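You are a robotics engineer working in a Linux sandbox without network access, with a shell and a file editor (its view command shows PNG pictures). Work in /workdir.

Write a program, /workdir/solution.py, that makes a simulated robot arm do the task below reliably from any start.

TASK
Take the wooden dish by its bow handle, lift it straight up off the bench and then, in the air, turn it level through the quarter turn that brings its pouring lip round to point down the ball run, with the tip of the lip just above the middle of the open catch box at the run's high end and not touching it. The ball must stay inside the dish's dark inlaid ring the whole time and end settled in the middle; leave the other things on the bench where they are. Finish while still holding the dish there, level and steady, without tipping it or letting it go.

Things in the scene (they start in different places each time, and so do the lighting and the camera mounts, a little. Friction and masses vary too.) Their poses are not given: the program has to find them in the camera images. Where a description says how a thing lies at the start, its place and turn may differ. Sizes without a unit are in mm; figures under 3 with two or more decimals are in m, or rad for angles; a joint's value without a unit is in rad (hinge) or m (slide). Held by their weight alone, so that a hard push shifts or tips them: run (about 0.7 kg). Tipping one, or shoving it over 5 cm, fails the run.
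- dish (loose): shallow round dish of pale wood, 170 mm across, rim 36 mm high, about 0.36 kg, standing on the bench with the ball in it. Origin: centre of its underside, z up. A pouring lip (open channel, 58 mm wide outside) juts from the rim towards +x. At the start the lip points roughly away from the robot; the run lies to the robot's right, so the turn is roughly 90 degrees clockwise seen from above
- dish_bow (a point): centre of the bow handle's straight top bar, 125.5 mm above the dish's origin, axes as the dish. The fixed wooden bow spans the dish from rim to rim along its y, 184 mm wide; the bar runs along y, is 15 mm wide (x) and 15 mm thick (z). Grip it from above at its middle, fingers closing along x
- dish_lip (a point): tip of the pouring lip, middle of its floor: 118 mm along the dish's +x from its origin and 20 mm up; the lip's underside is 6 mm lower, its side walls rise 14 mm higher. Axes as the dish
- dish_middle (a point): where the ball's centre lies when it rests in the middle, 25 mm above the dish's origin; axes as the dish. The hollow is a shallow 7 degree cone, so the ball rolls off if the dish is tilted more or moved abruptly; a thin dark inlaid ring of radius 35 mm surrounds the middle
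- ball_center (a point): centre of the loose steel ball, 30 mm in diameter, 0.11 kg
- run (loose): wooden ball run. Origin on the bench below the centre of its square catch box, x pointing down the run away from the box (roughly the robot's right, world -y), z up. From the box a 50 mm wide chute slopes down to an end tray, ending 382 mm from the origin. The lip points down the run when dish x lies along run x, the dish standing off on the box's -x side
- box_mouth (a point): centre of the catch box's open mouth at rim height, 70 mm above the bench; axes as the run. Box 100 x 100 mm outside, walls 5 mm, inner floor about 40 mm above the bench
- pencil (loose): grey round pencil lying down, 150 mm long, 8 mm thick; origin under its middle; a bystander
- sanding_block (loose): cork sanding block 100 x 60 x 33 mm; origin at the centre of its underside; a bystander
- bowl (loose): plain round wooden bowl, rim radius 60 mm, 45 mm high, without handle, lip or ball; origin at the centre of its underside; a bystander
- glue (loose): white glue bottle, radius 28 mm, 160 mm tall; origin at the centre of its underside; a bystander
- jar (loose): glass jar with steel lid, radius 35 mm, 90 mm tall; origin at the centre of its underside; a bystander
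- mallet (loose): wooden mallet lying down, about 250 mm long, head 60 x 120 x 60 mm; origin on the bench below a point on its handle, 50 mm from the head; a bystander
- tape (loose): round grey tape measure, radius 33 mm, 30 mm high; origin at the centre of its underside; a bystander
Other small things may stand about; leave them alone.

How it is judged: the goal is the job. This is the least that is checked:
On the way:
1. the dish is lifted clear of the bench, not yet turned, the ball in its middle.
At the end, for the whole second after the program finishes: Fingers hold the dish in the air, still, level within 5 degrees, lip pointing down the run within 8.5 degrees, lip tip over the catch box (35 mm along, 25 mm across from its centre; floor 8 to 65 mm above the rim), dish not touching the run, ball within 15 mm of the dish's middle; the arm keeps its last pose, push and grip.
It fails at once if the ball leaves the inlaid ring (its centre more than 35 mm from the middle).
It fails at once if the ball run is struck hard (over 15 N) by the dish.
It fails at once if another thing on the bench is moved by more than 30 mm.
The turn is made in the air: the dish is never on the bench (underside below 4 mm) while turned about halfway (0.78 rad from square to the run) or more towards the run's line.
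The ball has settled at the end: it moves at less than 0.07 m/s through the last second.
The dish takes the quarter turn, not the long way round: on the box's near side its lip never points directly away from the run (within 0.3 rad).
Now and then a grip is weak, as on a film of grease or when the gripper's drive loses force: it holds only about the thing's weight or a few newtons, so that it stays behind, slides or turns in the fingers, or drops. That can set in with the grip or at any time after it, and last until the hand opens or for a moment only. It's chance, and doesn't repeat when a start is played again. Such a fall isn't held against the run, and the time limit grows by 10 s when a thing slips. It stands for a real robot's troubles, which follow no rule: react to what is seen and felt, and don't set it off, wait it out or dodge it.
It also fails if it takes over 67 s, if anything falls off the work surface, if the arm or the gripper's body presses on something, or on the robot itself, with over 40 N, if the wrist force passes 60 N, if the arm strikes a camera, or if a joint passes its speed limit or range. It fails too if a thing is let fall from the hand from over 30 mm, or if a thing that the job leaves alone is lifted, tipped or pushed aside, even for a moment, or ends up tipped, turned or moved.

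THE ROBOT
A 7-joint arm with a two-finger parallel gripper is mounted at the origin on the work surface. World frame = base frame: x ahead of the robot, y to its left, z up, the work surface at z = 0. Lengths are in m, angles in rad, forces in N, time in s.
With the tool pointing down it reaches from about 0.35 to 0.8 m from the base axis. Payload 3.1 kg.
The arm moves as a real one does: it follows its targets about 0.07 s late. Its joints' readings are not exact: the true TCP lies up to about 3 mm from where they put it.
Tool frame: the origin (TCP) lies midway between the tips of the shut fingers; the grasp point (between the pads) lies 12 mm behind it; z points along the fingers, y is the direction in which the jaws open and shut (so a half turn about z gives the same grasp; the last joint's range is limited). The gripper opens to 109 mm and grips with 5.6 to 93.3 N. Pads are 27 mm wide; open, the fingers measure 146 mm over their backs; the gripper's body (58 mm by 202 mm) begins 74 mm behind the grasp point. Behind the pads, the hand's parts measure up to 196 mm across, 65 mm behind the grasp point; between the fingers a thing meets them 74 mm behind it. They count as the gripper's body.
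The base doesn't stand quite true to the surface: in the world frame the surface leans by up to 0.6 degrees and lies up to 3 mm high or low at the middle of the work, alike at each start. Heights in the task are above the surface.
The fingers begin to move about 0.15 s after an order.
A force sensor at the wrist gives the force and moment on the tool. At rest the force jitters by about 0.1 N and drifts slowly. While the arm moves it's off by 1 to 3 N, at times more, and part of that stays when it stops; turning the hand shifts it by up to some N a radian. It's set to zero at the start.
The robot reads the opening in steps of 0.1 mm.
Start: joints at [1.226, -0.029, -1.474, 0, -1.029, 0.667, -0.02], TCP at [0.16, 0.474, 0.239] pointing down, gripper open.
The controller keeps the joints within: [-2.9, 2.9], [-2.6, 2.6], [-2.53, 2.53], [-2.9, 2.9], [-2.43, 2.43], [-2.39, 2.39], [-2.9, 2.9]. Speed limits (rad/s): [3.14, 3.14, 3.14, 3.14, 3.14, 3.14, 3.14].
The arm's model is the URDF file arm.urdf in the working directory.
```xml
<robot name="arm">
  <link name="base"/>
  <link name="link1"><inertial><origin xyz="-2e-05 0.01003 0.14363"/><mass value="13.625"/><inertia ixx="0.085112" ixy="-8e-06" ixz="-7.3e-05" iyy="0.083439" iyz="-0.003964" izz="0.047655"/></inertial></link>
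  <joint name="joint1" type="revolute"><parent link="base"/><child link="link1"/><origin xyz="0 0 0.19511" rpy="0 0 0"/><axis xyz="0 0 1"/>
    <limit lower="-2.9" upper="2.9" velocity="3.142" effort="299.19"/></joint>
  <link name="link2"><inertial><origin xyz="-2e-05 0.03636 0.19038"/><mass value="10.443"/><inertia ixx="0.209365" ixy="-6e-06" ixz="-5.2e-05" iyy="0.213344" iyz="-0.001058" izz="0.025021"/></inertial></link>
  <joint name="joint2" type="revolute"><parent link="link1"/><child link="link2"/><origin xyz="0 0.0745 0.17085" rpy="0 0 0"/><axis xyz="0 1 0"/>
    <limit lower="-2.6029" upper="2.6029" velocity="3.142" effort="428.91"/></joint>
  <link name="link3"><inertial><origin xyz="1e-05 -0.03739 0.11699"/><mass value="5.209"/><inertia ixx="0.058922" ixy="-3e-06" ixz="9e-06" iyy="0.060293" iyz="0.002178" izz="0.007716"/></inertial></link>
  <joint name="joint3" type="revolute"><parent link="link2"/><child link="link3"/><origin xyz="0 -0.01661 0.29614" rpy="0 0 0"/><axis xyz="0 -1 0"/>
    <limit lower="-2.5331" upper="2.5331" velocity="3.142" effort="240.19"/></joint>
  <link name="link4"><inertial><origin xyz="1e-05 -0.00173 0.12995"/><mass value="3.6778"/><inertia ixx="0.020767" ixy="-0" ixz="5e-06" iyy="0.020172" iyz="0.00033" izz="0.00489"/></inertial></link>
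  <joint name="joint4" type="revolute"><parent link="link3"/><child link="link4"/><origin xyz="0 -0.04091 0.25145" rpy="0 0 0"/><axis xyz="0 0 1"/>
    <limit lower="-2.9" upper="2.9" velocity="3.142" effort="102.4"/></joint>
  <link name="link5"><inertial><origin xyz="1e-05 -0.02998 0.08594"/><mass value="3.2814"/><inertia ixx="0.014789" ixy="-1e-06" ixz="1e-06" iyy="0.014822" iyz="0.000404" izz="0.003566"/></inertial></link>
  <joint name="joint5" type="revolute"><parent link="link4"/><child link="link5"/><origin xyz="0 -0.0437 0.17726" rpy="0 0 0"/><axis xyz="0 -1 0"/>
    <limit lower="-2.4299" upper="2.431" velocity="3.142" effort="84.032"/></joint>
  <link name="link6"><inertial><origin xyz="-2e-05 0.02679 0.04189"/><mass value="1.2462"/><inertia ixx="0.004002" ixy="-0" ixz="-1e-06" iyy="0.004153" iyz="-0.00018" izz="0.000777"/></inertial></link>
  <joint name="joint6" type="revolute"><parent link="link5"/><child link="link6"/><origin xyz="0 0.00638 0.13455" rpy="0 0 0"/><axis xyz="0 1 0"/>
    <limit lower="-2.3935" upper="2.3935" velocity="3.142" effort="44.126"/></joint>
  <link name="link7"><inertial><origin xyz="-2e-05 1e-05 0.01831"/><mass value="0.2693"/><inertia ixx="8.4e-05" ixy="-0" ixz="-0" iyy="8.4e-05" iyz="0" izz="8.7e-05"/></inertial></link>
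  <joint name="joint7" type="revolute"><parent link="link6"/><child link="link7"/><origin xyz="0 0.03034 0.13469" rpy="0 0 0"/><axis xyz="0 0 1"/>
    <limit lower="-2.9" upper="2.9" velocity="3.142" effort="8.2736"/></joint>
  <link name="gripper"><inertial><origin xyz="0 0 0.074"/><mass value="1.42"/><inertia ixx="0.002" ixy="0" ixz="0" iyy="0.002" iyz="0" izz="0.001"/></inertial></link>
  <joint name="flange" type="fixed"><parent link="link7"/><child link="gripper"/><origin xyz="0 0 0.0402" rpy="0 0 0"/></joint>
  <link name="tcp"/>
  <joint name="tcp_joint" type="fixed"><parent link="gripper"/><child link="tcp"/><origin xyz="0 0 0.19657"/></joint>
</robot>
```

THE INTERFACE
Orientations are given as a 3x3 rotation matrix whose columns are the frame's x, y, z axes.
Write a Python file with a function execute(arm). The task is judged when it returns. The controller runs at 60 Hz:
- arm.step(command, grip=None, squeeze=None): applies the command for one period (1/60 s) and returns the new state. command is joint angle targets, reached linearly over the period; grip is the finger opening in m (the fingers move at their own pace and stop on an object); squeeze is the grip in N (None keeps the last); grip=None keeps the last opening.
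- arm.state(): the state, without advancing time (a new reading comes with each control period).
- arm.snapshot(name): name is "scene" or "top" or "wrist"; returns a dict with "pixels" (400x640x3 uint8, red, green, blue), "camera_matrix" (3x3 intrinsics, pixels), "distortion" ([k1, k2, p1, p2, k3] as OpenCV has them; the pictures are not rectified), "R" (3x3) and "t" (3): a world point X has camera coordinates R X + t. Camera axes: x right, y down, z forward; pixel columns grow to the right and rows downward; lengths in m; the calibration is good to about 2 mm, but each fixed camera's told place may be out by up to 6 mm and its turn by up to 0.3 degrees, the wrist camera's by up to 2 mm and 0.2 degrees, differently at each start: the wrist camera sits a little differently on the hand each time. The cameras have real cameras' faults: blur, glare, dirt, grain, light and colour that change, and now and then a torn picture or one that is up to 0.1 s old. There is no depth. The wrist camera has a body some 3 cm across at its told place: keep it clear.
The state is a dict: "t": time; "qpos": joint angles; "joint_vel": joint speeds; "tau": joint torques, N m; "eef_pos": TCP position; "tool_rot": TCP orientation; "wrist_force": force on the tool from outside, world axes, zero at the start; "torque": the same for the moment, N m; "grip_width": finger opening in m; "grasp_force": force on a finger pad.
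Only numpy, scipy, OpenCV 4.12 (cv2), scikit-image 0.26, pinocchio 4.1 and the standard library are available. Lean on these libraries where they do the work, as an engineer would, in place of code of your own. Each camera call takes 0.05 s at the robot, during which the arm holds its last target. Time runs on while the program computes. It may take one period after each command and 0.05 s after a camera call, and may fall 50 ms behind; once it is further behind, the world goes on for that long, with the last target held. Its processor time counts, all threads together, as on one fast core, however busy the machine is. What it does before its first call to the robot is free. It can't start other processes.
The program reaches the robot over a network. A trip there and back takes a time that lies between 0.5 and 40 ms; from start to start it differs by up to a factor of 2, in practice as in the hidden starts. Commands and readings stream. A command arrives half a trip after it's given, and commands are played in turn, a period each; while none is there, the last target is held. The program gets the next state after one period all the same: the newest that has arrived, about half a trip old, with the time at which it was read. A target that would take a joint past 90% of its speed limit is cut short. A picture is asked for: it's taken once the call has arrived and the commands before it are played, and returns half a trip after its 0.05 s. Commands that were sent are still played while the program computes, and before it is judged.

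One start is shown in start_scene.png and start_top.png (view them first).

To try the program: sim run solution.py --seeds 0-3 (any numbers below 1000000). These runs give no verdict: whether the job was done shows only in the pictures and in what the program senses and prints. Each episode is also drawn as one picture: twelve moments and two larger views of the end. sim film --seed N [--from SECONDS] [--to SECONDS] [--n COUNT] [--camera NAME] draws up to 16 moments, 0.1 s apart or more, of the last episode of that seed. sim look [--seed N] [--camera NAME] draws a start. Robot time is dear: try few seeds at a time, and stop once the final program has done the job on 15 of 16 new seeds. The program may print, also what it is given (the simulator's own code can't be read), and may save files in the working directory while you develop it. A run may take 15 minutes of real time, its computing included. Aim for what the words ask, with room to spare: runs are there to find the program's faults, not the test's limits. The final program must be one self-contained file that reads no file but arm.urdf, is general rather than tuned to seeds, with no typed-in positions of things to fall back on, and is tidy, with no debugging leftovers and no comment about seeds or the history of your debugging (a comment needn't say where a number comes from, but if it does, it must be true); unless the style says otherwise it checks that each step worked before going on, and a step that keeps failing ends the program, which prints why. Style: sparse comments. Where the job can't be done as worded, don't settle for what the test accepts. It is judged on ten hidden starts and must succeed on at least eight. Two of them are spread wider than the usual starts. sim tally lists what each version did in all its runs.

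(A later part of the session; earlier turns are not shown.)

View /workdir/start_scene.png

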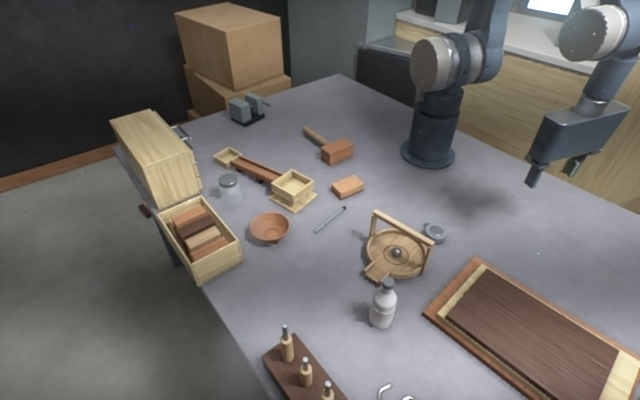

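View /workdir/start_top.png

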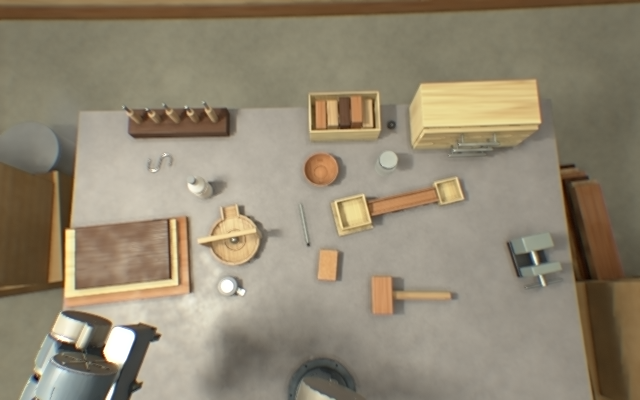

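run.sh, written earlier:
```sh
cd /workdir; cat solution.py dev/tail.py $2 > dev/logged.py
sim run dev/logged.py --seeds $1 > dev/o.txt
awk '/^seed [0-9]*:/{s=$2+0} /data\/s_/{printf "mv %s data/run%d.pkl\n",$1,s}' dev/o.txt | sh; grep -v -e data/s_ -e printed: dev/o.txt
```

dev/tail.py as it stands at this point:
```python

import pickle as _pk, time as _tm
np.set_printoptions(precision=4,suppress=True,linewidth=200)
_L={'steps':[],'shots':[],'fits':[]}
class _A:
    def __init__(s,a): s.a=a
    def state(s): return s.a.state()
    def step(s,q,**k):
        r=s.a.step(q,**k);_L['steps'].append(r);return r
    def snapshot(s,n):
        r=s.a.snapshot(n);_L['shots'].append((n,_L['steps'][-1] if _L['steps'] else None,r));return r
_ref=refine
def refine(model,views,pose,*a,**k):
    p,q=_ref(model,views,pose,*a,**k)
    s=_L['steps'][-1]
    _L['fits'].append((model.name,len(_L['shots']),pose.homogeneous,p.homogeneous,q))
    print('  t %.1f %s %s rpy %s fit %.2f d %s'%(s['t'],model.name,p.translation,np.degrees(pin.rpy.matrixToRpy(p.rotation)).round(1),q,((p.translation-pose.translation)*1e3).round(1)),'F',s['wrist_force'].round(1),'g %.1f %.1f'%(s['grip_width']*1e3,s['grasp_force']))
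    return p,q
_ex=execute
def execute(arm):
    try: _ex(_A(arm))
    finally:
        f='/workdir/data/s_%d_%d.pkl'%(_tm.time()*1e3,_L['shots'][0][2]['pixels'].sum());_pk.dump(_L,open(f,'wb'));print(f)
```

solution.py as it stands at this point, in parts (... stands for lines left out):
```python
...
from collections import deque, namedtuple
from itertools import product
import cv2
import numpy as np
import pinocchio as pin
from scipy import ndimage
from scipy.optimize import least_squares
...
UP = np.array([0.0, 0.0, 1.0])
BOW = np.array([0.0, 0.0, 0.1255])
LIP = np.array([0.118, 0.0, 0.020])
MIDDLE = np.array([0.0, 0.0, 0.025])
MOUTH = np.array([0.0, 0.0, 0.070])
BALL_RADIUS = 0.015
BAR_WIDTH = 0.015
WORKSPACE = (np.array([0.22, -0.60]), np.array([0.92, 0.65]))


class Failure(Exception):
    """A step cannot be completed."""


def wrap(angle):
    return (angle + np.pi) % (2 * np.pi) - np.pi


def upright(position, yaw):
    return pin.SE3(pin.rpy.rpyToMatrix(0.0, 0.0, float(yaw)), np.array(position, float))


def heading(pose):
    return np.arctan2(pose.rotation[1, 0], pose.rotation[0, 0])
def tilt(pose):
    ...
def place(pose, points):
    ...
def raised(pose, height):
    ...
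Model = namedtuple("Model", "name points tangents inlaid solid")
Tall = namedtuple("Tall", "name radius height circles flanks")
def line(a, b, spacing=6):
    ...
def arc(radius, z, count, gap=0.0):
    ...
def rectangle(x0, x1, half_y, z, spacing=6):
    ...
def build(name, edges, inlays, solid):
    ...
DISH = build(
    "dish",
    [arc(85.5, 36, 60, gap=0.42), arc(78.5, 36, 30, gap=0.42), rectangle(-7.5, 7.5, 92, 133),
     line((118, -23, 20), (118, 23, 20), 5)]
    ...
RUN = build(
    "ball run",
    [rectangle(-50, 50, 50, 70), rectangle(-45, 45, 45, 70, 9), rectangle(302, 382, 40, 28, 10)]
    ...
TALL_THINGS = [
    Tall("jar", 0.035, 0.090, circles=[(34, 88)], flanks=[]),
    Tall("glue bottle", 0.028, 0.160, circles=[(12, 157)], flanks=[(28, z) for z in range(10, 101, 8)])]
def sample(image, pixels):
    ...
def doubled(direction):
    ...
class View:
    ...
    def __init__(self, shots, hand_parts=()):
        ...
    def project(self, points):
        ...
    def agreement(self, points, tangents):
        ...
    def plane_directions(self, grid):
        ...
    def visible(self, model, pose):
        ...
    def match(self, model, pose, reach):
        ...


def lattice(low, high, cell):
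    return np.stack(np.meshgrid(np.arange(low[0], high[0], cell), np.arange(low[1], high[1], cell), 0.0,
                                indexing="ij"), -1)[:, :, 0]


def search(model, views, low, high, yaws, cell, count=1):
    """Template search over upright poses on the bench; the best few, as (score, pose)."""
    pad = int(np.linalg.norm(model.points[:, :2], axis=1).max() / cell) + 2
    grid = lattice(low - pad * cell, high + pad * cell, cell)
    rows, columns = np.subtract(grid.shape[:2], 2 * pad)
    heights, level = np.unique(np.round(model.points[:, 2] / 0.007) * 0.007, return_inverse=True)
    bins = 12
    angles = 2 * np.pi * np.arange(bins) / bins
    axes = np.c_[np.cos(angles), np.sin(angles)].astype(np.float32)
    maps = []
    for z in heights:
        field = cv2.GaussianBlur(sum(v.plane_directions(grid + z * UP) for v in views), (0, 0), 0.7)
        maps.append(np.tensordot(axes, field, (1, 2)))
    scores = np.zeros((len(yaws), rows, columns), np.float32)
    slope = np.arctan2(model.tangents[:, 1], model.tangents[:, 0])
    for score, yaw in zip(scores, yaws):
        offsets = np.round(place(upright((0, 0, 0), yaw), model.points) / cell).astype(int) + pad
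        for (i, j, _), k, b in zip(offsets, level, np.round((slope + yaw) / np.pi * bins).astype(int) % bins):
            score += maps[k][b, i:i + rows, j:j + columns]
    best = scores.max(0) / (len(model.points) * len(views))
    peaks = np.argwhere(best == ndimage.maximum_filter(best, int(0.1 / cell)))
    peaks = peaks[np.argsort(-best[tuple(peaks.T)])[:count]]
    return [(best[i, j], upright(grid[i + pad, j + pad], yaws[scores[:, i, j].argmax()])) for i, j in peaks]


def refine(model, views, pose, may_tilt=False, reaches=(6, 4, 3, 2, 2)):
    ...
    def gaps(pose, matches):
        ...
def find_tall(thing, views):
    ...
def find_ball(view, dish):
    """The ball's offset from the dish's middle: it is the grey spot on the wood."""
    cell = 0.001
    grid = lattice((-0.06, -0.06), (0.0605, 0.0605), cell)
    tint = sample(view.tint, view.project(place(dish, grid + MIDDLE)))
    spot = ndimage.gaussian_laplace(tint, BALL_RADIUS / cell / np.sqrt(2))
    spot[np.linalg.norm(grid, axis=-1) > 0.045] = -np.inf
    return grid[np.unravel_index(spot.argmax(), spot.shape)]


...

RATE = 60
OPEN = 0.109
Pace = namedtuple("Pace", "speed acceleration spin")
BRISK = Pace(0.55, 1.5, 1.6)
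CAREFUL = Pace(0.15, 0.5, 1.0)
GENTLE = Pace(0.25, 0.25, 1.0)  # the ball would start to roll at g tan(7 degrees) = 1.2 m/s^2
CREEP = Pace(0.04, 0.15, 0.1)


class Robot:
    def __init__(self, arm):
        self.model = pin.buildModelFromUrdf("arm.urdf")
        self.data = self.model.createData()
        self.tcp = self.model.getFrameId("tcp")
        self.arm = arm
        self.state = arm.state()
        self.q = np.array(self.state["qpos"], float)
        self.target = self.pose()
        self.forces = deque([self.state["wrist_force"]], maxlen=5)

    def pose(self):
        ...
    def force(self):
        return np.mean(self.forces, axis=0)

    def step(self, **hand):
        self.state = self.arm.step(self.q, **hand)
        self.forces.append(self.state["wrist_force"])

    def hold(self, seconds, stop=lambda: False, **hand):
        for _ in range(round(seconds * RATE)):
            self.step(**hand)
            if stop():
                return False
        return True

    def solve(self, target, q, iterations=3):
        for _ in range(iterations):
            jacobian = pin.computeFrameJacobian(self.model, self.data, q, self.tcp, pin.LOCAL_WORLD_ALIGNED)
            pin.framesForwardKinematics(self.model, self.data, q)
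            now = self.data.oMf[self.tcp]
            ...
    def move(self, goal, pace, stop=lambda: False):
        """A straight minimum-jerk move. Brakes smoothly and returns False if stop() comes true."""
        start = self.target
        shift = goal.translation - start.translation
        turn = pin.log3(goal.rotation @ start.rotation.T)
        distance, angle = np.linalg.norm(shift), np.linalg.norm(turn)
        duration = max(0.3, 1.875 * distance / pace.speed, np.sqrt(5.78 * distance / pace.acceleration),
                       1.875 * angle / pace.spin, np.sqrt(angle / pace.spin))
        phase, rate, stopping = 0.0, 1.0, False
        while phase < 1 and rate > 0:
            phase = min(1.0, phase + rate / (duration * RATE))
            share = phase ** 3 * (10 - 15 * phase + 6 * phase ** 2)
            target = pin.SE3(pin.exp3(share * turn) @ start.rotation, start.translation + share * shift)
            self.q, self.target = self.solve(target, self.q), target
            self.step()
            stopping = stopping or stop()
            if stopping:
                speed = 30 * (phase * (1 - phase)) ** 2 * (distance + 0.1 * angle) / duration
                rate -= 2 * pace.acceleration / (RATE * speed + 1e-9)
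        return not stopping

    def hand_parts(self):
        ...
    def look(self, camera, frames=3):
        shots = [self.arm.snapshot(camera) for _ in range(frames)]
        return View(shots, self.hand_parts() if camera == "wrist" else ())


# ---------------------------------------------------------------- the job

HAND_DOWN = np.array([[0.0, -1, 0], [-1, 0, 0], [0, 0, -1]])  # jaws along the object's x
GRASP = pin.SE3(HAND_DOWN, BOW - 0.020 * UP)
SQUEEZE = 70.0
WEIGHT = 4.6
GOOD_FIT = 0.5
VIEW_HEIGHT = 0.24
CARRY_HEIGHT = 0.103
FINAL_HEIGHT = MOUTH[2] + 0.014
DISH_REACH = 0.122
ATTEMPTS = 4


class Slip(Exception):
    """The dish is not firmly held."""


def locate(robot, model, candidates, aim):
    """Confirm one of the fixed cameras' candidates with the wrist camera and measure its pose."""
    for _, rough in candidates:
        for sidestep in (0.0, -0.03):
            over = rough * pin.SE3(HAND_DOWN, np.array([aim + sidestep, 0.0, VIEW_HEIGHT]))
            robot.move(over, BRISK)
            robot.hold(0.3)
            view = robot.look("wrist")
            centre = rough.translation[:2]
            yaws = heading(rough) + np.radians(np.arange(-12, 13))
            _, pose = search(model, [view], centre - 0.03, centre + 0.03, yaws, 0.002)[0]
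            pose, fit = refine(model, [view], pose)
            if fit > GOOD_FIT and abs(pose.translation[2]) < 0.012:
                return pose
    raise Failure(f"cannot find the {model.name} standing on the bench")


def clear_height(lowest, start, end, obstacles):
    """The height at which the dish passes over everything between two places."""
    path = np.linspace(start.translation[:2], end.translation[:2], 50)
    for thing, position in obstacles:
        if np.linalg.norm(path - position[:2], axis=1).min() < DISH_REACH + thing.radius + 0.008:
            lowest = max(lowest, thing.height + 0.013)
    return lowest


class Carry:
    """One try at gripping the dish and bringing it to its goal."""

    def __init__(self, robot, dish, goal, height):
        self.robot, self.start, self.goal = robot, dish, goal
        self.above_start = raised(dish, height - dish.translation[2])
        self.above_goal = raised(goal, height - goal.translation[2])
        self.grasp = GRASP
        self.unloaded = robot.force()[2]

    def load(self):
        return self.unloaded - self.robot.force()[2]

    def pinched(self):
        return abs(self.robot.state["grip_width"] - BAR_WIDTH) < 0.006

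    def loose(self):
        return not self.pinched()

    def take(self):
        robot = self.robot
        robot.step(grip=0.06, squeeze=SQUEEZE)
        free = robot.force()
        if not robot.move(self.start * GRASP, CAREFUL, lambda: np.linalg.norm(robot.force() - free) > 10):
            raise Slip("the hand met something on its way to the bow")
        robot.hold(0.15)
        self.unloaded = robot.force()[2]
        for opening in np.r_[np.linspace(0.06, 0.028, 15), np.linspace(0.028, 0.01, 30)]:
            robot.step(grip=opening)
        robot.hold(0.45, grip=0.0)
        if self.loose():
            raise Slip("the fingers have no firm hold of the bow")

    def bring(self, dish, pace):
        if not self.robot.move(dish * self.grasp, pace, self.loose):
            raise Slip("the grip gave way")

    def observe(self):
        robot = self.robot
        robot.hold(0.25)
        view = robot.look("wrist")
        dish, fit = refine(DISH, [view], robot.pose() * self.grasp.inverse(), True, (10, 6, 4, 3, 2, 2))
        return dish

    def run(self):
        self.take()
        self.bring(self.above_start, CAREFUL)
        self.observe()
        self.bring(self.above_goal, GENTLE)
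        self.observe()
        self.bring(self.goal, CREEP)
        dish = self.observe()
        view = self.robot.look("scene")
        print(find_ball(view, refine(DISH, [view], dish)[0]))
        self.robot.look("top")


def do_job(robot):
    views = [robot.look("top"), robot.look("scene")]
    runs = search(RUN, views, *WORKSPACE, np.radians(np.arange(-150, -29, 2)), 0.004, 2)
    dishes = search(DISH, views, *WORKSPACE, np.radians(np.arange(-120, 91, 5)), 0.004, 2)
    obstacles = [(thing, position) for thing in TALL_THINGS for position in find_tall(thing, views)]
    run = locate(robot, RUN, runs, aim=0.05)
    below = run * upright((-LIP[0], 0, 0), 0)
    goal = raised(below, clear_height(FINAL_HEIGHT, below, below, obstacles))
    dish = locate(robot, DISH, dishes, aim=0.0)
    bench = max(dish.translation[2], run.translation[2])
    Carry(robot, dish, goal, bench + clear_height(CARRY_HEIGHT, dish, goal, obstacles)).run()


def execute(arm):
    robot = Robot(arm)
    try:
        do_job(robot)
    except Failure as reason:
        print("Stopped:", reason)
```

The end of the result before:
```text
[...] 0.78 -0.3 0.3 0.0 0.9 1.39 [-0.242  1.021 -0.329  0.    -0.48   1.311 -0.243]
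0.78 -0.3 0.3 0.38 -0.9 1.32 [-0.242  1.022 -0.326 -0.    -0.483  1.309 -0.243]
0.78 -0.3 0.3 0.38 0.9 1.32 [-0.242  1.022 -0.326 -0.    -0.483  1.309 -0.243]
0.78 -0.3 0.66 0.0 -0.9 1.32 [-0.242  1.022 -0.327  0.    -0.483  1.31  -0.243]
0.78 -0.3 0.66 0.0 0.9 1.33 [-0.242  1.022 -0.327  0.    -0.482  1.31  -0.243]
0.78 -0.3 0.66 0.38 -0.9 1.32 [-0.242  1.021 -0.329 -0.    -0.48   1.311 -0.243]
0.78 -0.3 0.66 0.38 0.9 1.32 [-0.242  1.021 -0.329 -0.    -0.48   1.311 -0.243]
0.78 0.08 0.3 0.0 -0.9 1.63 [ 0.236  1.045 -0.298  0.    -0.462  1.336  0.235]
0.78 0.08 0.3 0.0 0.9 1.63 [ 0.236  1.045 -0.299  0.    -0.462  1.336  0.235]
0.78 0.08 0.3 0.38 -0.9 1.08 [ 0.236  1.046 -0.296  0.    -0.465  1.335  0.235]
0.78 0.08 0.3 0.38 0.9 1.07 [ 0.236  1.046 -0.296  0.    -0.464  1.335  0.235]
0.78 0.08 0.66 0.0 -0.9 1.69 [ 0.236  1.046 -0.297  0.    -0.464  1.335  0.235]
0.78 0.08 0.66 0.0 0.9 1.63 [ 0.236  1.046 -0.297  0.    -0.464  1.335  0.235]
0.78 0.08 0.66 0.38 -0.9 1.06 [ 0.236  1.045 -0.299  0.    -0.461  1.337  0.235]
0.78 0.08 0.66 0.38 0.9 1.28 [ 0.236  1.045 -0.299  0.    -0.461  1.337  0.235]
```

```bash
cd /workdir; python3 - <<'E'
s=open('solution.py').read()
s=s.replace('rate -= 2 * pace','rate -= 1.5 * pace').replace('CREEP = Pace(0.04, 0.15, 0.1)','CREEP = Pace(0.03, 0.15, 0.3)')
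s=s.replace('''def search(model, views, low, high, yaws, cell, count=1):
    """Template search over upright poses on the bench; the best few, as (score, pose)."""''','''def search(model, views, low, high, yaws, cell, count=1, base=0.0):
    """Template search over upright poses at the height base; the best few, best first."""''')
s=s.replace('high + pad * cell, cell)\n','high + pad * cell, cell) + base * UP\n')
s=s.replace('scores.max(0) / (len(model.points) * len(views))','scores.max(0)')
s=s.replace('[(best[i, j], upright(grid[i + pad, j + pad], yaws[scores[:, i, j].argmax()])) for','[upright(grid[i + pad, j + pad], yaws[scores[:, i, j].argmax()]) for')
s=s.replace("middle: it is the grey spot on the wood.","middle. Its upper half shows as a grey spot on the wood.").replace('grid + MIDDLE)','grid + MIDDLE + 0.004 * UP)')
s=s.replace('self.target = self.pose()\n','self.home = self.target = self.pose()\n')
s=s[:s.index('HAND_DOWN =')]+'''HAND_DOWN = np.array([[0.0, -1, 0], [-1, 0, 0], [0, 0, -1]])  # jaws along the object's x
GRASP = pin.SE3(HAND_DOWN, BOW - 0.020 * UP)  # the tool in the dish's frame
SQUEEZE = 70.0
GOOD_FIT = 0.5
VIEW_HEIGHT = 0.24
VIEW_REACH = 0.74
TRIAL_LIFT = 0.012
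CARRY_HEIGHT = 0.103
FINAL_HEIGHT = MOUTH[2] + 0.014  # the dish's underside overhangs the near wall of the box
DISH_REACH = 0.122
ATTEMPTS = 4
LAST_ATTEMPT_TIME = 52.0


class BadGrip(Exception):
    """The dish has to be gripped anew."""


def locate(robot, model, candidates, aim=0.0, fallen=False):
    """Confirm one of the candidate poses with the wrist camera and measure it closely."""
    bases = np.arange(0, 0.1, 0.015) if fallen else [0.0]
    for rough in candidates:
        for sidestep in (0.0, -0.03):
            over = rough * pin.SE3(HAND_DOWN, np.array([aim + sidestep, 0.0, 0.0]))
            spot = over.translation[:2] * min(1, VIEW_REACH / np.linalg.norm(over.translation[:2]))
            robot.move(pin.SE3(over.rotation, np.r_[spot, VIEW_HEIGHT + 0.03 * fallen]), BRISK)
            robot.hold(0.3)
            views = [robot.look("wrist")]
            low, high = rough.translation[:2] - 0.035, rough.translation[:2] + 0.035
            yaws = heading(rough) + np.radians(np.arange(-15, 16))
            fits = [refine(model, views, search(model, views, low, high, yaws, 0.002, base=z)[0], fallen)
                    for z in bases]
            pose, fit = max(fits, key=lambda result: result[1])
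            if fit > GOOD_FIT and -0.012 < pose.translation[2] < bases[-1] + 0.012:
                return pose
    raise Failure(f"cannot find the {model.name}")


def dish_candidates(robot, likely):
    """The likely poses, then those found by the fixed cameras with the arm out of their way."""
    yield from likely
    robot.move(raised(robot.home, 0.03), BRISK)
    robot.hold(0.3)
    views = [robot.look("top"), robot.look("scene")]
    yield from search(DISH, views, *WORKSPACE, np.radians(np.arange(-180, 91, 5)), 0.004, 2)


def clear_height(lowest, start, end, obstacles):
    """The height at which the dish passes over everything between two places."""
    path = np.linspace(start.translation[:2], end.translation[:2], 50)
    for thing, position in obstacles:
        if np.linalg.norm(path - position[:2], axis=1).min() < DISH_REACH + thing.radius + 0.008:
            lowest = max(lowest, thing.height + 0.013)
    return lowest


class Carry:
    """One try at gripping the dish and bringing it to its goal."""

    def __init__(self, robot, dish, goal, height):
        self.robot, self.start, self.goal = robot, dish, goal
        height = max(height, dish.translation[2] + 2 * TRIAL_LIFT)
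        self.above_start = upright([*dish.translation[:2], height], heading(dish))
        self.above_goal = upright([*goal.translation[:2], height], heading(goal))
        self.grasp = GRASP
        self.seen_grasp = GRASP
        self.least_fit = 0.35
        self.unloaded = None

    def dish(self):
        return self.robot.pose() * self.grasp.inverse()

    def load(self):
        return self.unloaded - self.robot.force()[2]

    def pinched(self):
        return abs(self.robot.state["grip_width"] - BAR_WIDTH) < 0.007

    def weak(self):
        return not self.pinched() or self.robot.state["grasp_force"] < 0.4 * SQUEEZE

    def observe(self):
        """Measure the grasp with the wrist camera; True if the dish has moved in the fingers."""
        robot = self.robot
        slides = [pin.SE3(np.eye(3), BOW) * pin.exp6(np.array([0, 0, -drop, roll, 0, 0])) * pin.SE3(np.eye(3), -BOW)
                  for drop in (0, 0.01, 0.02) for roll in (0, -0.06, 0.06)]
        for _ in range(2):
            robot.hold(0.25)
            if not self.pinched():
                raise BadGrip("the dish is not in the fingers")
            views, tool = [robot.look("wrist")], robot.pose()
            dish, fit = refine(DISH, views, tool * self.seen_grasp.inverse(), True)
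            if fit < self.least_fit + 0.15:
                dish, fit = max([(dish, fit)] + [refine(DISH, views, tool * GRASP.inverse() * slide, True)
                                                 for slide in slides], key=lambda result: result[1])
            if fit > self.least_fit:
                before, self.seen_grasp = self.seen_grasp, dish.inverse() * tool
                self.least_fit = 0.7 * fit
                change = before.inverse() * self.seen_grasp
                return np.linalg.norm(change.translation) > 0.003 or np.linalg.norm(pin.log3(change.rotation)) > 0.03
        raise BadGrip("the dish cannot be seen hanging in the fingers")

    def check_hold(self):
        """Make sure that the dish hangs firmly; True if it had to be allowed for a slide."""
        moved = self.observe()
        if moved:
            creeping = self.observe()
            self.grasp = self.seen_grasp
            if creeping or place(self.grasp.inverse(), BOW)[2] > -0.004:
                raise BadGrip("the dish is sliding out of the fingers")
            print("The dish shifted in the fingers and is steady again.")
        if self.weak():
            raise BadGrip("the grip has lost its force")
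        return moved

    def take(self):
        robot = self.robot
        robot.step(grip=0.06, squeeze=SQUEEZE)
        free = robot.force()
        if not robot.move(self.start * GRASP, CAREFUL, lambda: np.linalg.norm(robot.force() - free) > 8):
            raise BadGrip("the hand met something on its way to the bow")
        robot.hold(0.15)
        self.unloaded = robot.force()[2]
        for opening in np.r_[np.linspace(0.06, 0.028, 15), np.linspace(0.028, 0.01, 30)]:
            robot.step(grip=opening)
        robot.hold(0.2, grip=0.0)
        self.observe()
        if self.weak():
            raise BadGrip("the fingers have no firm hold of the bow")
        robot.move(raised(self.start, TRIAL_LIFT) * GRASP, GENTLE, self.weak)
        moved = self.observe()
        if moved:
            self.grasp = self.seen_grasp
        if moved or self.weak() or self.load() < 2:
            raise BadGrip("the dish did not come up firmly with the hand")

    def bring(self, dish, pace):
        for _ in range(3):
            arrived = self.robot.move(dish * self.grasp, pace, self.weak)
            if not self.check_hold() and arrived:
                return
        raise BadGrip("the dish keeps shifting in the fingers")

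    def lower(self):
        """Sink to the goal, or hold off above whatever the dish touches first."""
        robot, weight = self.robot, self.load()
        if not robot.move(self.goal * self.grasp, CREEP, lambda: self.weak() or self.load() < weight - 2):
            if self.pinched():
                self.goal = raised(self.goal, min(0.01, self.above_goal.translation[2] - self.goal.translation[2]))
                robot.move(self.above_goal * self.grasp, GENTLE)
            return False
        return True

    def ball_settled(self):
        views = [self.robot.look("scene", 1) for _ in range(4)]
        dish, _ = refine(DISH, views[-2:], self.dish())
        offsets = np.array([find_ball(view, dish) for view in views])
        return np.linalg.norm(offsets, axis=1).max() < 0.01 and np.ptp(offsets, axis=0).max() < 0.0035

    def run(self):
        self.take()
        self.bring(self.above_start, CAREFUL)
        self.bring(self.above_goal, GENTLE)
        for _ in range(8):
            done = self.lower() and self.ball_settled()
            if not self.check_hold() and done:
                return self.robot.pose() * self.seen_grasp.inverse()
        raise Failure("the dish is over the box, but dish and ball were not seen to come to rest")

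    def release(self):
        """Put the dish back if it is still held, open the hand and rise; where the dish should be."""
        robot = self.robot

        def lost():
            return not self.pinched()

        if self.pinched() and np.linalg.norm((self.dish().translation - self.start.translation)[:2]) > 0.012:
            robot.move(self.above_start * self.grasp, GENTLE, lost)
        for gap, pace in ((0.02, CAREFUL), (0.0, CREEP)):
            if self.pinched() and self.load() > -1 and self.dish().translation[2] > self.start.translation[2] + gap:
                robot.move(raised(self.start, gap) * self.grasp, pace, lambda: lost() or self.load() < -1)
        dish = self.dish()
        robot.hold(0.15)
        robot.hold(0.7, grip=OPEN)
        robot.move(raised(robot.target, max(0.0, VIEW_HEIGHT + 0.03 - robot.target.translation[2])), BRISK)
        return upright(dish.translation, heading(dish))


def do_job(robot):
    views = [robot.look("top"), robot.look("scene")]
    runs = search(RUN, views, *WORKSPACE, np.radians(np.arange(-150, -29, 2)), 0.004, 2)
    dishes = search(DISH, views, *WORKSPACE, np.radians(np.arange(-90, 91, 5)), 0.004)
    obstacles = [(thing, position) for thing in TALL_THINGS for position in find_tall(thing, views)]
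    run = locate(robot, RUN, runs, aim=0.05)
    for attempt in range(ATTEMPTS):
        dish = locate(robot, DISH, dish_candidates(robot, dishes), fallen=attempt > 0)
        if tilt(dish) < 0.025:
            dish = upright(place(dish, BOW) - BOW, heading(dish))
        below = run * upright((-LIP[0], 0, 0), 0)
        goal = raised(below, clear_height(FINAL_HEIGHT, below, below, obstacles))
        carry = Carry(robot, dish, goal, run.translation[2] + clear_height(CARRY_HEIGHT, dish, goal, obstacles))
        try:
            held = run.inverse() * carry.run()
        except BadGrip as reason:
            print(f"Attempt {attempt + 1} failed: {reason}.")
            dishes = [carry.release()]
            if robot.state["t"] > LAST_ATTEMPT_TIME:
                break
            if np.linalg.norm((dishes[0].translation - run.translation)[:2]) < DISH_REACH + 0.07:
                run = locate(robot, RUN, [run], aim=0.05)
        else:
            print(f"Done: lip at {(1000 * (place(held, LIP) - MOUTH)).round()} mm from the box's mouth, "
                  f"{np.degrees(heading(held)):.1f} deg off the run, tilted {np.degrees(tilt(held)):.1f} deg.")
            return
    raise Failure("no grip held the dish")


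def execute(arm):
    try:
        do_job(Robot(arm))
    except Failure as reason:
        print(f"Stopped: {reason}.")
'''
s=s.replace('''def wrap(angle):
    return (angle + np.pi) % (2 * np.pi) - np.pi


''','').replace('''    def hold(self, seconds, stop=lambda: False, **hand):
        for _ in range(round(seconds * RATE)):
            self.step(**hand)
            if stop():
                return False
        return True
''','''    def hold(self, seconds, **hand):
        for _ in range(round(seconds * RATE)):
            self.step(**hand)
''')
open('solution.py','w').write(s)
t=open('dev/tail.py').read()
t=t.replace("_ex=execute","""_fb=find_ball
def find_ball(*a):
    r=_fb(*a);print((r[:2]*1e3).round(),end=' ');return r
_ex=execute""")
open('dev/tail.py','w').write(t)
E
sh dev/run.sh 3-9
```

```text
seed 3: ran (18.95 s, 1.1 s of it while the program computed)
  peaks (forces smoothed over 0.04 s; joint_speed as a share of its limit): {'wrist_N': 5.53, 'joint_speed': 0.49}
      t 4.0 ball run [ 0.4762 -0.078   0.0011] rpy [  0.    0.  -88.1] fit 0.93 d [ 1.2 -1.   1.1] F [ 0.  -0.2 -0.3] g 109.3 0.0
      t 6.4 dish [0.3724 0.2791 0.0038] rpy [ 0.  -0.   0.3] fit 0.81 d [-0.6  0.1  3.8] F [ 0.   0.1 -0.2] g 109.3 0.0
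      t 9.6 dish [0.372  0.2802 0.0043] rpy [-0.2  0.7  0.5] fit 0.88 d [-0.7  1.   0.5] F [ 0.4 -0.1 -0.8] g 14.5 52.0
      t 10.6 dish [0.3715 0.2779 0.0154] rpy [-1.   0.7  0.6] fit 0.83 d [-0.3 -2.2 -1.2] F [ 0.1  0.2 -4.3] g 14.6 52.0
      t 12.2 dish [0.3715 0.2779 0.1029] rpy [-1.1  0.7  0.5] fit 0.80 d [ 0.4  0.3 -0.1] F [-0.1  0.1 -4.4] g 14.6 52.0
      t 15.5 dish [0.4714 0.0405 0.1035] rpy [ -1.1   0.4 -87.9] fit 0.88 d [ 0.2 -0.1  0.2] F [ 0.  -0.3 -4.5] g 14.6 52.0
      t 16.9 dish [0.4687 0.0393 0.081 ] rpy [ -0.    0.  -83.2] fit 0.55 d [-3.6 -0.7 -4.2] F [-0.2 -0.1 -4.6] g 14.6 52.0
    [-2.  3.] [-2.  3.] [-2.  3.] [-2.  3.]   t 17.4 dish [0.4715 0.0406 0.0844] rpy [ -1.1   0.4 -87.9] fit 0.91 d [-0.1  0.1 -0.2] F [-0.2 -0.  -4.2] g 14.6 52.0
    Done: lip at [-1.  0. 32.] mm from the box's mouth, 0.2 deg off the run, tilted 1.2 deg.
seed 4: ran (34.07 s, 1.56 s of it while the program computed)
  peaks (forces smoothed over 0.04 s; joint_speed as a share of its limit): {'wrist_N': 5.59, 'joint_speed': 0.45}
      t 4.5 ball run [ 0.5868 -0.1371 -0.0019] rpy [   0.     0.  -100.8] fit 0.94 d [-0.2 -0.1 -1.9] F [ 0.2  0.4 -0.1] g 109.3 0.0
      t 7.3 dish [ 0.5248  0.1485 -0.0008] rpy [ 0.  -0.  11.1] fit 0.87 d [-0.2 -0.5 -0.8] F [0.5 0.1 0.2] g 109.3 0.0
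      t 10.6 dish [ 0.5241  0.1497 -0.0003] rpy [-0.1  0.6 11.3] fit 0.91 d [-1.3  1.   0.4] F [0.9 0.2 0.7] g 14.9 7.9
    Attempt 1 failed: the fingers have no firm hold of the bow.
      t 13.3 dish [ 0.524  0.148 -0.001] rpy [-0.2  0.5 11. ] fit 0.91 d [-0.4  0.3 -1. ] F [0.4 0.3 0.5] g 109.1 0.0
      t 13.3 dish [ 0.524  0.148 -0.001] rpy [-0.2  0.5 11. ] fit 0.91 d [ -0.4  -5.7 -16. ] F [0.4 0.3 0.5] g 109.1 0.0
      t 13.3 dish [0.5256 0.1617 0.0338] rpy [ 2.2 -0.7  9.7] fit 0.39 d [1.2 2.  3.8] F [0.4 0.3 0.5] g 109.1 0.0
      t 13.3 dish [0.5229 0.1593 0.0445] rpy [ 0.2 -0.3 11.2] fit 0.40 d [ 0.5 -0.4 -0.5] F [0.4 0.3 0.5] g 109.1 0.0
      t 13.3 dish [0.5245 0.1621 0.0517] rpy [ 1.9 -0.9 11.4] fit 0.32 d [ 2.1 -1.6 -8.3] F [0.4 0.3 0.5] g 109.1 0.0
      t 13.3 dish [0.5028 0.1591 0.0751] rpy [-0.2 -0.2 10.3] fit 0.28 d [ 0.4 -0.6  0.1] F [0.4 0.3 0.5] g 109.1 0.0
      t 13.3 dish [0.4972 0.1785 0.0926] rpy [-2.9 -0.3  4.2] fit 0.24 d [0.8 0.8 2.6] F [0.4 0.3 0.5] g 109.1 0.0
      t 17.2 dish [ 0.5241  0.1497 -0.0002] rpy [-0.1  0.6 11.3] fit 0.93 d [-1.1  1.   0.8] F [ 0.5 -0.  -0.3] g 14.1 70.0
      t 18.2 dish [0.5236 0.1496 0.0118] rpy [-0.1  0.6 11.2] fit 0.93 d [-0.6 -0.1 -0.5] F [ 0.7 -0.2 -3.8] g 14.1 70.0
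      t 19.8 dish [0.5234 0.1497 0.1017] rpy [-0.1  0.6 11.3] fit 0.94 d [0.6 0.1 0.5] F [ 0.5  0.3 -4.1] g 14.1 70.0
      t 23.9 dish [ 0.61   -0.0207  0.1019] rpy [   0.5    0.4 -100.6] fit 0.82 d [ 0.1 -0.4 -0.1] F [ 0.2  0.6 -4.3] g 14.1 70.0
      t 25.2 dish [ 0.5636 -0.0707  0.0311] rpy [  -0.    -0.  -100.7] fit 0.58 d [-45.2 -49.4 -51.1] F [ 0.3  0.8 -4.2] g 14.1 70.0
    [ 9. -6.] [ 9. -6.] [ 9. -6.] [ 9. -6.]   t 25.7 dish [ 0.6102 -0.0211  0.0832] rpy [   0.6    0.3 -100.6] fit 0.77 d [ 0.  -0.   0.2] F [ 0.2  0.6 -4.3] g 14.1 70.0
      t 26.2 dish [ 0.563  -0.0711  0.0306] rpy [   0.    -0.  -100.6] fit 0.56 d [-45.8 -49.8 -51.6] F [ 0.3  0.8 -4.2] g 14.1 70.0
    [ 9. -6.] [ 9. -6.] [ 9. -6.] [ 9. -6.]   t 26.7 dish [ 0.6101 -0.0211  0.083 ] rpy [   0.6    0.3 -100.6] fit 0.78 d [-0.  0. -0.] F [ 0.3  0.9 -4.1] g 14.1 70.0
      t 27.2 dish [ 0.563  -0.0712  0.0305] rpy [   0.    -0.  -100.7] fit 0.57 d [-45.8 -49.9 -51.6] F [ 0.2  1.  -4.2] g 14.1 70.0
    [ 9. -6.] [ 9. -6.] [ 9. -6.] [ 9. -6.]   t 27.7 dish [ 0.6101 -0.0211  0.0831] rpy [   0.6    0.3 -100.6] fit 0.78 d [-0. -0.  0.] F [ 0.3  1.  -4.2] g 14.1 70.0
      t 28.1 dish [ 0.5626 -0.0715  0.0301] rpy [   0.    -0.  -100.6] fit 0.57 d [-46.2 -50.2 -52. ] F [ 0.2  1.  -4.2] g 14.1 70.0
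    [ 9. -6.] [ 9. -6.] [ 9. -6.] [ 9. -6.]   t 28.6 dish [ 0.6101 -0.0211  0.0831] rpy [   0.6    0.3 -100.6] fit 0.77 d [ 0.  0. -0.] F [ 0.2  0.7 -4. ] g 14.1 70.0
      t 29.1 dish [ 0.562  -0.0723  0.0294] rpy [   0.    -0.  -100.6] fit 0.58 d [-46.8 -50.9 -52.7] F [ 0.3  0.9 -4.2] g 14.1 70.0
    [ 9. -6.] [ 9. -6.] [ 9. -6.] [ 9. -6.]   t 29.6 dish [ 0.6101 -0.0211  0.0831] rpy [   0.6    0.3 -100.6] fit 0.78 d [-0. -0. -0.] F [ 0.1  0.8 -4.2] g 14.1 70.0
      t 30.1 dish [ 0.5625 -0.0716  0.0301] rpy [   0.    -0.  -100.6] fit 0.58 d [-46.3 -50.2 -52.1] F [ 0.2  0.9 -4.1] g 14.1 70.0
    [ 9. -6.] [ 9. -6.] [ 9. -6.] [ 9. -6.]   t 30.6 dish [ 0.61   -0.0211  0.083 ] rpy [   0.6    0.3 -100.6] fit 0.76 d [-0.  0. -0.] F [ 0.2  0.8 -4.2] g 14.1 70.0
      t 31.1 dish [ 0.5629 -0.0718  0.0303] rpy [   0.    -0.  -100.5] fit 0.57 d [-45.9 -50.5 -51.8] F [ 0.3  0.7 -4.3] g 14.1 70.0
    [ 9. -6.] [ 9. -6.] [ 8. -6.] [ 9. -6.]   t 31.6 dish [ 0.61   -0.0211  0.083 ] rpy [   0.6    0.3 -100.6] fit 0.78 d [ 0. -0. -0.] F [ 0.2  0.8 -4.2] g 14.1 70.0
      t 32.0 dish [ 0.5625 -0.0718  0.03  ] rpy [   0.    -0.  -100.6] fit 0.57 d [-46.3 -50.5 -52.1] F [ 0.2  0.7 -4.2] g 14.1 70.0
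    [ 9. -6.] [ 9. -6.] [ 9. -6.] [ 9. -6.]   t 32.5 dish [ 0.6101 -0.0211  0.0831] rpy [   0.6    0.3 -100.6] fit 0.76 d [ 0. -0.  0.] F [ 0.3  0.8 -4.3] g 14.1 70.0
    Stopped: the dish is over the box, but dish and ball were not seen to come to rest.
seed 5: ran (18.6 s, 1.23 s of it while the program computed)
  peaks (forces smoothed over 0.04 s; joint_speed as a share of its limit): {'wrist_N': 6.31, 'joint_speed': 0.39}
      t 4.6 ball run [ 0.6976 -0.0913 -0.0017] rpy [  0.    0.  -95.7] fit 0.92 d [-1.4 -0.3 -1.7] F [ 0.7 -0.5  0.5] g 109.3 0.0
      t 6.4 dish [0.4641 0.1379 0.0006] rpy [  0.    0.  -40.5] fit 0.85 d [1.1 0.9 0.6] F [0.4 0.  0. ] g 109.3 0.0
      t 9.7 dish [0.4646 0.139  0.0007] rpy [ -0.4  -0.1 -40.4] fit 0.81 d [0.5 1.  0.1] F [0.1 0.1 0.4] g 14.2 70.0
      t 10.7 dish [0.4642 0.1388 0.0128] rpy [ -0.4  -0.1 -40.4] fit 0.85 d [-0.6 -0.1 -0.3] F [ 0.7  0.2 -4.8] g 14.2 70.0
      t 12.2 dish [0.4641 0.1388 0.1012] rpy [ -0.4  -0.1 -40.4] fit 0.84 d [0.5 0.1 0.4] F [ 0.8  0.1 -4.9] g 14.2 70.0
      t 15.2 dish [0.7101 0.0262 0.1015] rpy [ -0.3   0.5 -95.9] fit 0.89 d [ 0.1 -0.1  0. ] F [ 0.3 -0.2 -4.7] g 14.2 70.0
      t 16.6 dish [ 0.686  -0.017   0.0339] rpy [   0.    -0.  -109.1] fit 0.41 d [-23.3 -42.9 -48.4] F [ 0.9 -0.3 -5.2] g 14.2 70.0
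    [ 6. -6.] [ 6. -5.] [ 7. -6.] [ 7. -5.]   t 17.1 dish [0.7105 0.0263 0.0825] rpy [ -0.4   0.5 -96. ] fit 0.84 d [-0.   0.1 -0.1] F [ 0.4 -0.4 -4.7] g 14.2 70.0
    Done: lip at [-0.  1. 33.] mm from the box's mouth, -0.3 deg off the run, tilted 0.6 deg.
seed 6: ran (31.52 s, 1.23 s of it while the program computed)
  peaks (forces smoothed over 0.04 s; joint_speed as a share of its limit): {'wrist_N': 5.63, 'joint_speed': 0.51}
      t 4.1 ball run [ 0.4478 -0.1097  0.0025] rpy [  0.    0.  -93.4] fit 0.96 d [ 0.8 -0.7  2.5] F [ 0.  -0.4  0.1] g 109.3 0.0
      t 6.6 dish [0.5566 0.2859 0.0029] rpy [ 0.  -0.   0.5] fit 0.85 d [-0.4  0.9  2.9] F [-0.4 -0.  -0.1] g 109.3 0.0
      t 9.8 dish [0.5566 0.2873 0.0032] rpy [-0.2 -0.1  0.8] fit 0.81 d [-0.3  1.3  0.3] F [ 0.  -0.2  0.1] g 14.5 70.0
      t 10.8 dish [0.5559 0.287  0.0153] rpy [-0.2 -0.   0.7] fit 0.84 d [-0.7 -0.4 -0.6] F [-0.3  0.1 -4.2] g 14.5 70.0
      t 13.2 dish [0.5562 0.287  0.1758] rpy [-0.2 -0.1  0.5] fit 0.82 d [0.9 0.5 0.7] F [-0.3  0.  -4.8] g 14.5 70.0
      t 16.8 dish [0.4559 0.0082 0.176 ] rpy [ -0.3   0.4 -93.5] fit 0.85 d [-0.3 -0.1  0.1] F [ 0.3 -0.4 -4.5] g 14.5 70.0
      t 22.5 dish [ 0.4272 -0.0182  0.0495] rpy [  0.   -0.  -91.7] fit 0.41 d [-27.5 -26.2 -37. ] F [-0.  -0.2 -4.3] g 14.5 70.0
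    [11. -8.] [10. -7.] [10. -7.] [10. -7.]   t 23.0 dish [0.4557 0.008  0.087 ] rpy [ -0.3   0.4 -93.5] fit 0.80 d [-0.1  0.1 -0. ] F [-0.2 -0.3 -4.3] g 14.5 70.0
      t 23.5 dish [ 0.4284 -0.0166  0.0512] rpy [  0.   -0.  -91.5] fit 0.41 d [-26.3 -24.6 -35.3] F [-0.2 -0.3 -4.3] g 14.5 70.0
    [10. -7.] [11. -7.] [10. -6.] [10. -7.]   t 24.0 dish [0.4557 0.008  0.087 ] rpy [ -0.4   0.4 -93.5] fit 0.81 d [-0.  0. -0.] F [-0.1 -0.2 -4.4] g 14.5 70.0
      t 24.5 dish [ 0.4266 -0.0182  0.0493] rpy [  0.   -0.  -91.9] fit 0.41 d [-28.1 -26.2 -37.2] F [-0.1 -0.3 -4.4] g 14.5 70.0
    [10. -7.] [11. -7.] [10. -7.] [11. -7.]   t 25.0 dish [0.4557 0.0081 0.0869] rpy [ -0.4   0.4 -93.5] fit 0.82 d [ 0.  0. -0.] F [-0.1 -0.4 -4.4] g 14.5 70.0
      t 25.5 dish [ 0.4292 -0.0159  0.0523] rpy [  0.   -0.  -91.1] fit 0.43 d [-25.5 -24.  -34.2] F [-0.1 -0.3 -4.4] g 14.5 70.0
    [10. -6.] [10. -7.] [ 9. -6.] [10. -7.]   t 26.0 dish [0.4557 0.0081 0.0869] rpy [ -0.4   0.4 -93.5] fit 0.80 d [-0.  0. -0.] F [-0.1 -0.2 -4.3] g 14.5 70.0
      t 26.5 dish [ 0.4291 -0.016   0.0519] rpy [  0.   -0.  -91.5] fit 0.43 d [-25.6 -24.1 -34.6] F [-0.1 -0.3 -4.3] g 14.5 70.0
    [11. -7.] [11. -7.] [10. -7.] [10. -7.]   t 27.0 dish [0.4557 0.0081 0.0869] rpy [ -0.4   0.4 -93.6] fit 0.82 d [0. 0. 0.] F [-0.1 -0.4 -4.3] g 14.5 70.0
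      t 27.5 dish [ 0.429  -0.0158  0.052 ] rpy [  0.   -0.  -91.8] fit 0.41 d [-25.7 -23.8 -34.5] F [-0.1 -0.3 -4.2] g 14.5 70.0
    [11. -7.] [10. -7.] [11. -7.] [10. -7.]   t 28.0 dish [0.4557 0.008  0.0869] rpy [ -0.4   0.4 -93.5] fit 0.83 d [-0. -0.  0.] F [ 0.  -0.3 -4.4] g 14.5 70.0
      t 28.5 dish [ 0.4284 -0.0164  0.0513] rpy [  0.   -0.  -92.1] fit 0.42 d [-26.3 -24.4 -35.2] F [-0.2 -0.3 -4.2] g 14.5 70.0
    [11. -7.] [11. -7.] [11. -7.] [11. -7.]   t 29.0 dish [0.4557 0.0081 0.0869] rpy [ -0.4   0.4 -93.5] fit 0.83 d [0. 0. 0.] F [-0.1 -0.2 -4.5] g 14.5 70.0
      t 29.4 dish [ 0.4289 -0.016   0.0519] rpy [  0.   -0.  -91.6] fit 0.42 d [-25.8 -24.  -34.6] F [-0.2 -0.4 -4.4] g 14.5 70.0
    [10. -7.] [11. -8.] [10. -7.] [11. -7.]   t 29.9 dish [0.4557 0.0081 0.0868] rpy [ -0.3   0.4 -93.5] fit 0.81 d [ 0.   0.  -0.1] F [-0.2 -0.3 -4.4] g 14.5 70.0
    Stopped: the dish is over the box, but dish and ball were not seen to come to rest.
seed 7: ran (19.53 s, 1.2 s of it while the program computed)
  peaks (forces smoothed over 0.04 s; joint_speed as a share of its limit): {'wrist_N': 5.42, 'joint_speed': 0.41}
      t 4.0 ball run [0.5905 0.0123 0.0016] rpy [  0.    0.  -97.1] fit 0.85 d [-0.5 -0.7  1.6] F [ 0.1 -0.4 -0.1] g 109.3 0.0
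      t 6.7 dish [0.3891 0.2874 0.0034] rpy [ 0.  -0.   4.6] fit 0.90 d [0.1 0.4 3.4] F [-0.   0.1  0.4] g 109.3 0.0
      t 9.9 dish [0.3884 0.2888 0.0038] rpy [-0.1  0.4  4.8] fit 0.88 d [-1.1  1.2  0.3] F [ 0.3  0.1 -0.3] g 14.4 70.0
      t 10.8 dish [0.3879 0.2885 0.0159] rpy [-0.2  0.4  4.8] fit 0.88 d [-0.4 -0.3 -0.4] F [ 0.2  0.7 -3.8] g 14.4 70.0
      t 12.4 dish [0.3876 0.2883 0.1045] rpy [-0.2  0.4  4.7] fit 0.89 d [0.3 0.4 0.3] F [ 0.1  0.2 -4.1] g 14.4 70.0
      t 16.2 dish [0.6063 0.1306 0.1043] rpy [ -0.4   0.3 -97.1] fit 0.88 d [-0.  -0.  -0.5] F [-0.5  0.  -4. ] g 14.4 70.0
      t 17.6 dish [0.6012 0.1326 0.0858] rpy [ -0.    0.  -98.2] fit 0.58 d [-3.9  3.1  0.2] F [-0.  -0.2 -4.2] g 14.4 70.0
    [1. 1.] [1. 1.] [1. 1.] [1. 1.]   t 18.1 dish [0.6065 0.1303 0.0853] rpy [ -0.3   0.3 -97.2] fit 0.86 d [-0.1  0.  -0.1] F [-0.  -0.4 -4. ] g 14.4 70.0
    Done: lip at [-1.  1. 33.] mm from the box's mouth, -0.1 deg off the run, tilted 0.4 deg.
seed 8: ran (23.47 s, 1.21 s of it while the program computed)
  peaks (forces smoothed over 0.04 s; joint_speed as a share of its limit): {'wrist_N': 5.25, 'joint_speed': 0.44}
      t 4.2 ball run [ 0.5503 -0.0692  0.0008] rpy [  0.    0.  -83.1] fit 0.97 d [-0.7 -0.2  0.8] F [-0.6  0.7 -0.1] g 109.3 0.0
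      t 6.3 dish [0.5855 0.14   0.0006] rpy [ 0.   0.  -9.9] fit 0.87 d [0.5 1.  0.6] F [ 0.3  0.1 -0.1] g 109.3 0.0
      t 9.6 dish [0.5851 0.1418 0.0013] rpy [  0.7   0.4 -10. ] fit 0.92 d [-1.1  1.8  0.7] F [ 0.7  0.  -0.2] g 14.4 70.0
      t 10.5 dish [0.5839 0.1416 0.0133] rpy [  0.6   0.5 -10. ] fit 0.92 d [-0.7 -0.2 -0.6] F [ 0.2  0.4 -3.6] g 14.4 70.0
      t 12.1 dish [0.5838 0.1414 0.104 ] rpy [  0.6   0.6 -10. ] fit 0.92 d [0.5 0.  0.4] F [-0.   0.1 -3.9] g 14.4 70.0
      t 15.0 dish [0.5371 0.0492 0.1045] rpy [ -0.3   0.5 -83.2] fit 0.85 d [-0.2 -0.5 -0. ] F [-0.3  1.  -4.2] g 14.4 70.0
      t 16.4 dish [0.5407 0.0455 0.0848] rpy [ -0.    0.  -82.8] fit 0.57 d [ 4.7 -2.4 -0. ] F [-0.5  0.8 -4. ] g 14.4 70.0
    [37. 22.] [ 5. -6.] [36. 23.] [37. 23.]   t 16.9 dish [0.537  0.0493 0.0853] rpy [ -0.3   0.5 -83.2] fit 0.85 d [-0.1  0.  -0.1] F [-0.4  0.8 -4. ] g 14.4 70.0
      t 17.4 dish [0.5409 0.046  0.0853] rpy [  0.    0.  -82.7] fit 0.57 d [ 4.9 -2.   0.6] F [-0.2  1.  -4. ] g 14.4 70.0
    [ 5. -6.] [ 5. -6.] [ 5. -6.] [37. 22.]   t 17.9 dish [0.5369 0.0493 0.0851] rpy [ -0.3   0.5 -83.2] fit 0.83 d [ 0.  0. -0.] F [-0.2  0.7 -4.2] g 14.4 70.0
      t 18.4 dish [0.5409 0.0459 0.0853] rpy [ -0.    0.  -82.6] fit 0.57 d [ 4.9 -2.   0.6] F [-0.2  0.8 -4.1] g 14.4 70.0
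    [37. 22.] [37. 23.] [ 5. -6.] [37. 22.]   t 18.9 dish [0.5369 0.0493 0.0851] rpy [ -0.3   0.5 -83.2] fit 0.84 d [-0.  0.  0.] F [-0.2  0.9 -4.1] g 14.4 70.0
      t 19.4 dish [0.5411 0.0461 0.0855] rpy [ -0.    0.  -82.6] fit 0.57 d [ 5.1 -1.8  0.8] F [-0.2  0.8 -4. ] g 14.4 70.0
    [ 5. -6.] [36. 23.] [ 5. -6.] [ 5. -6.]   t 19.9 dish [0.5369 0.0493 0.0851] rpy [ -0.3   0.5 -83.2] fit 0.85 d [ 0. -0.  0.] F [-0.2  0.8 -4.2] g 14.4 70.0
      t 20.4 dish [0.541  0.046  0.0853] rpy [ -0.    0.  -82.7] fit 0.57 d [ 5.  -1.9  0.6] F [-0.3  0.8 -4.1] g 14.4 70.0
    [ 5. -6.] [ 5. -6.] [37. 23.] [ 5. -6.]   t 21.0 dish [0.5369 0.0493 0.0851] rpy [ -0.3   0.5 -83.2] fit 0.83 d [-0.   0.  -0.1] F [-0.2  0.9 -4.1] g 14.4 70.0
      t 21.5 dish [0.5409 0.0459 0.0852] rpy [ -0.    0.  -82.7] fit 0.58 d [ 4.9 -2.   0.5] F [-0.3  0.8 -4.1] g 14.4 70.0
    [ 5. -6.] [ 5. -6.] [ 5. -6.] [ 5. -6.]   t 22.0 dish [0.5369 0.0493 0.0851] rpy [ -0.3   0.5 -83.2] fit 0.84 d [ 0. -0.  0.] F [-0.3  0.9 -4.1] g 14.4 70.0
    Done: lip at [-1.  1. 33.] mm from the box's mouth, -0.1 deg off the run, tilted 0.6 deg.
seed 9: ran (18.57 s, 1.13 s of it while the program computed)
  peaks (forces smoothed over 0.04 s; joint_speed as a share of its limit): {'wrist_N': 5.69, 'joint_speed': 0.4}
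      t 4.3 ball run [ 0.6615 -0.121  -0.0007] rpy [  0.    0.  -83.2] fit 0.92 d [ 0.5  0.  -0.7] F [-0.4 -0.1 -0. ] g 109.3 0.0
      t 6.4 dish [0.597  0.2064 0.0009] rpy [  0.   0. -10.] fit 0.84 d [ 0.  -0.6  0.9] F [-0.2 -0.3 -0.3] g 109.3 0.0
      t 9.7 dish [0.5971 0.2073 0.0016] rpy [-0.1  0.5 -9.9] fit 0.88 d [0.3 0.9 0.7] F [-0.9  0.   0.2] g 14.4 63.1
      t 10.6 dish [0.5974 0.2065 0.0134] rpy [-0.2  0.3 -9.9] fit 0.90 d [-0.1 -0.7 -0.9] F [-0.  -0.1 -4.5] g 14.5 63.1
      t 12.2 dish [0.5966 0.2065 0.1019] rpy [-0.3  0.6 -9.9] fit 0.88 d [-0.2  0.2  0.1] F [-0.1 -0.3 -4.3] g 14.5 63.1
      t 15.1 dish [ 0.6482 -0.0038  0.1027] rpy [  0.5   0.4 -83.1] fit 0.87 d [ 0.3 -0.5  0.3] F [-0.4 -0.1 -4.2] g 14.5 63.1
      t 16.4 dish [ 0.631  -0.0221  0.0575] rpy [ -0.    0.  -85.6] fit 0.43 d [-16.6 -18.3 -25.9] F [-0.6 -0.3 -4.5] g 14.5 63.1
    [-2. -4.] [-2. -4.] [-2. -4.] [-2. -4.]   t 16.9 dish [ 0.6483 -0.0039  0.0833] rpy [  0.5   0.4 -83.3] fit 0.74 d [-0.1  0.2 -0.3] F [-0.4 -0.6 -4.5] g 14.5 63.1
      t 16.9 dish [ 0.6483 -0.0039  0.0833] rpy [  0.5   0.4 -83.3] fit 0.74 d [ 0.6 -0.1 -0.1] F [-0.4 -0.6 -4.5] g 14.5 63.1
      t 16.9 dish [ 0.6379 -0.0055  0.0835] rpy [ -5.1   0.3 -82.5] fit 0.48 d [-2.3 -0.8 -0.2] F [-0.4 -0.6 -4.5] g 14.5 63.1
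      t 16.9 dish [ 0.6544 -0.0033  0.0826] rpy [  3.2   0.4 -83.3] fit 0.41 d [-0.7 -0.3 -1.1] F [-0.4 -0.6 -4.5] g 14.5 63.1
      t 16.9 dish [ 0.6484 -0.0025  0.0771] rpy [  0.2   1.1 -82. ] fit 0.56 d [0.7 1.4 3.6] F [-0.4 -0.6 -4.5] g 14.5 63.1
      t 16.9 dish [ 0.6427 -0.0038  0.0719] rpy [  2.6   0.1 -83.3] fit 0.53 d [ 2.8  0.9 -1.7] F [-0.4 -0.6 -4.5] g 14.5 63.1
      t 16.9 dish [ 0.6532 -0.0031  0.0705] rpy [  1.7  -0.1 -82.8] fit 0.38 d [-2.3 -0.2 -3.2] F [-0.4 -0.6 -4.5] g 14.5 63.1
      t 16.9 dish [ 0.6483 -0.0044  0.0692] rpy [ -1.5  -0.1 -83.7] fit 0.51 d [ 0.6 -0.5  5.7] F [-0.4 -0.6 -4.5] g 14.5 63.1
      t 16.9 dish [ 0.637  -0.0052  0.0668] rpy [-11.9  -0.6 -83.4] fit 0.46 d [-2.6 -0.4  3.1] F [-0.4 -0.6 -4.5] g 14.5 63.1
      t 16.9 dish [ 0.6525 -0.0026  0.0664] rpy [  1.2  -0.1 -83.3] fit 0.42 d [-3.3  0.2  2.7] F [-0.4 -0.6 -4.5] g 14.5 63.1
    Done: lip at [ 0.  0. 33.] mm from the box's mouth, -0.1 deg off the run, tilted 0.6 deg.
seed 3 drawn, picture: /workdir/pics/film_32_3.png
seed 4 drawn, picture: /workdir/pics/film_32_4.png
seed 5 drawn, picture: /workdir/pics/film_32_5.png
seed 6 drawn, picture: /workdir/pics/film_32_6.png
seed 7 drawn, picture: /workdir/pics/film_32_7.png
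seed 8 drawn, picture: /workdir/pics/film_32_8.png
seed 9 drawn, picture: /workdir/pics/film_32_9.png
7 run
```

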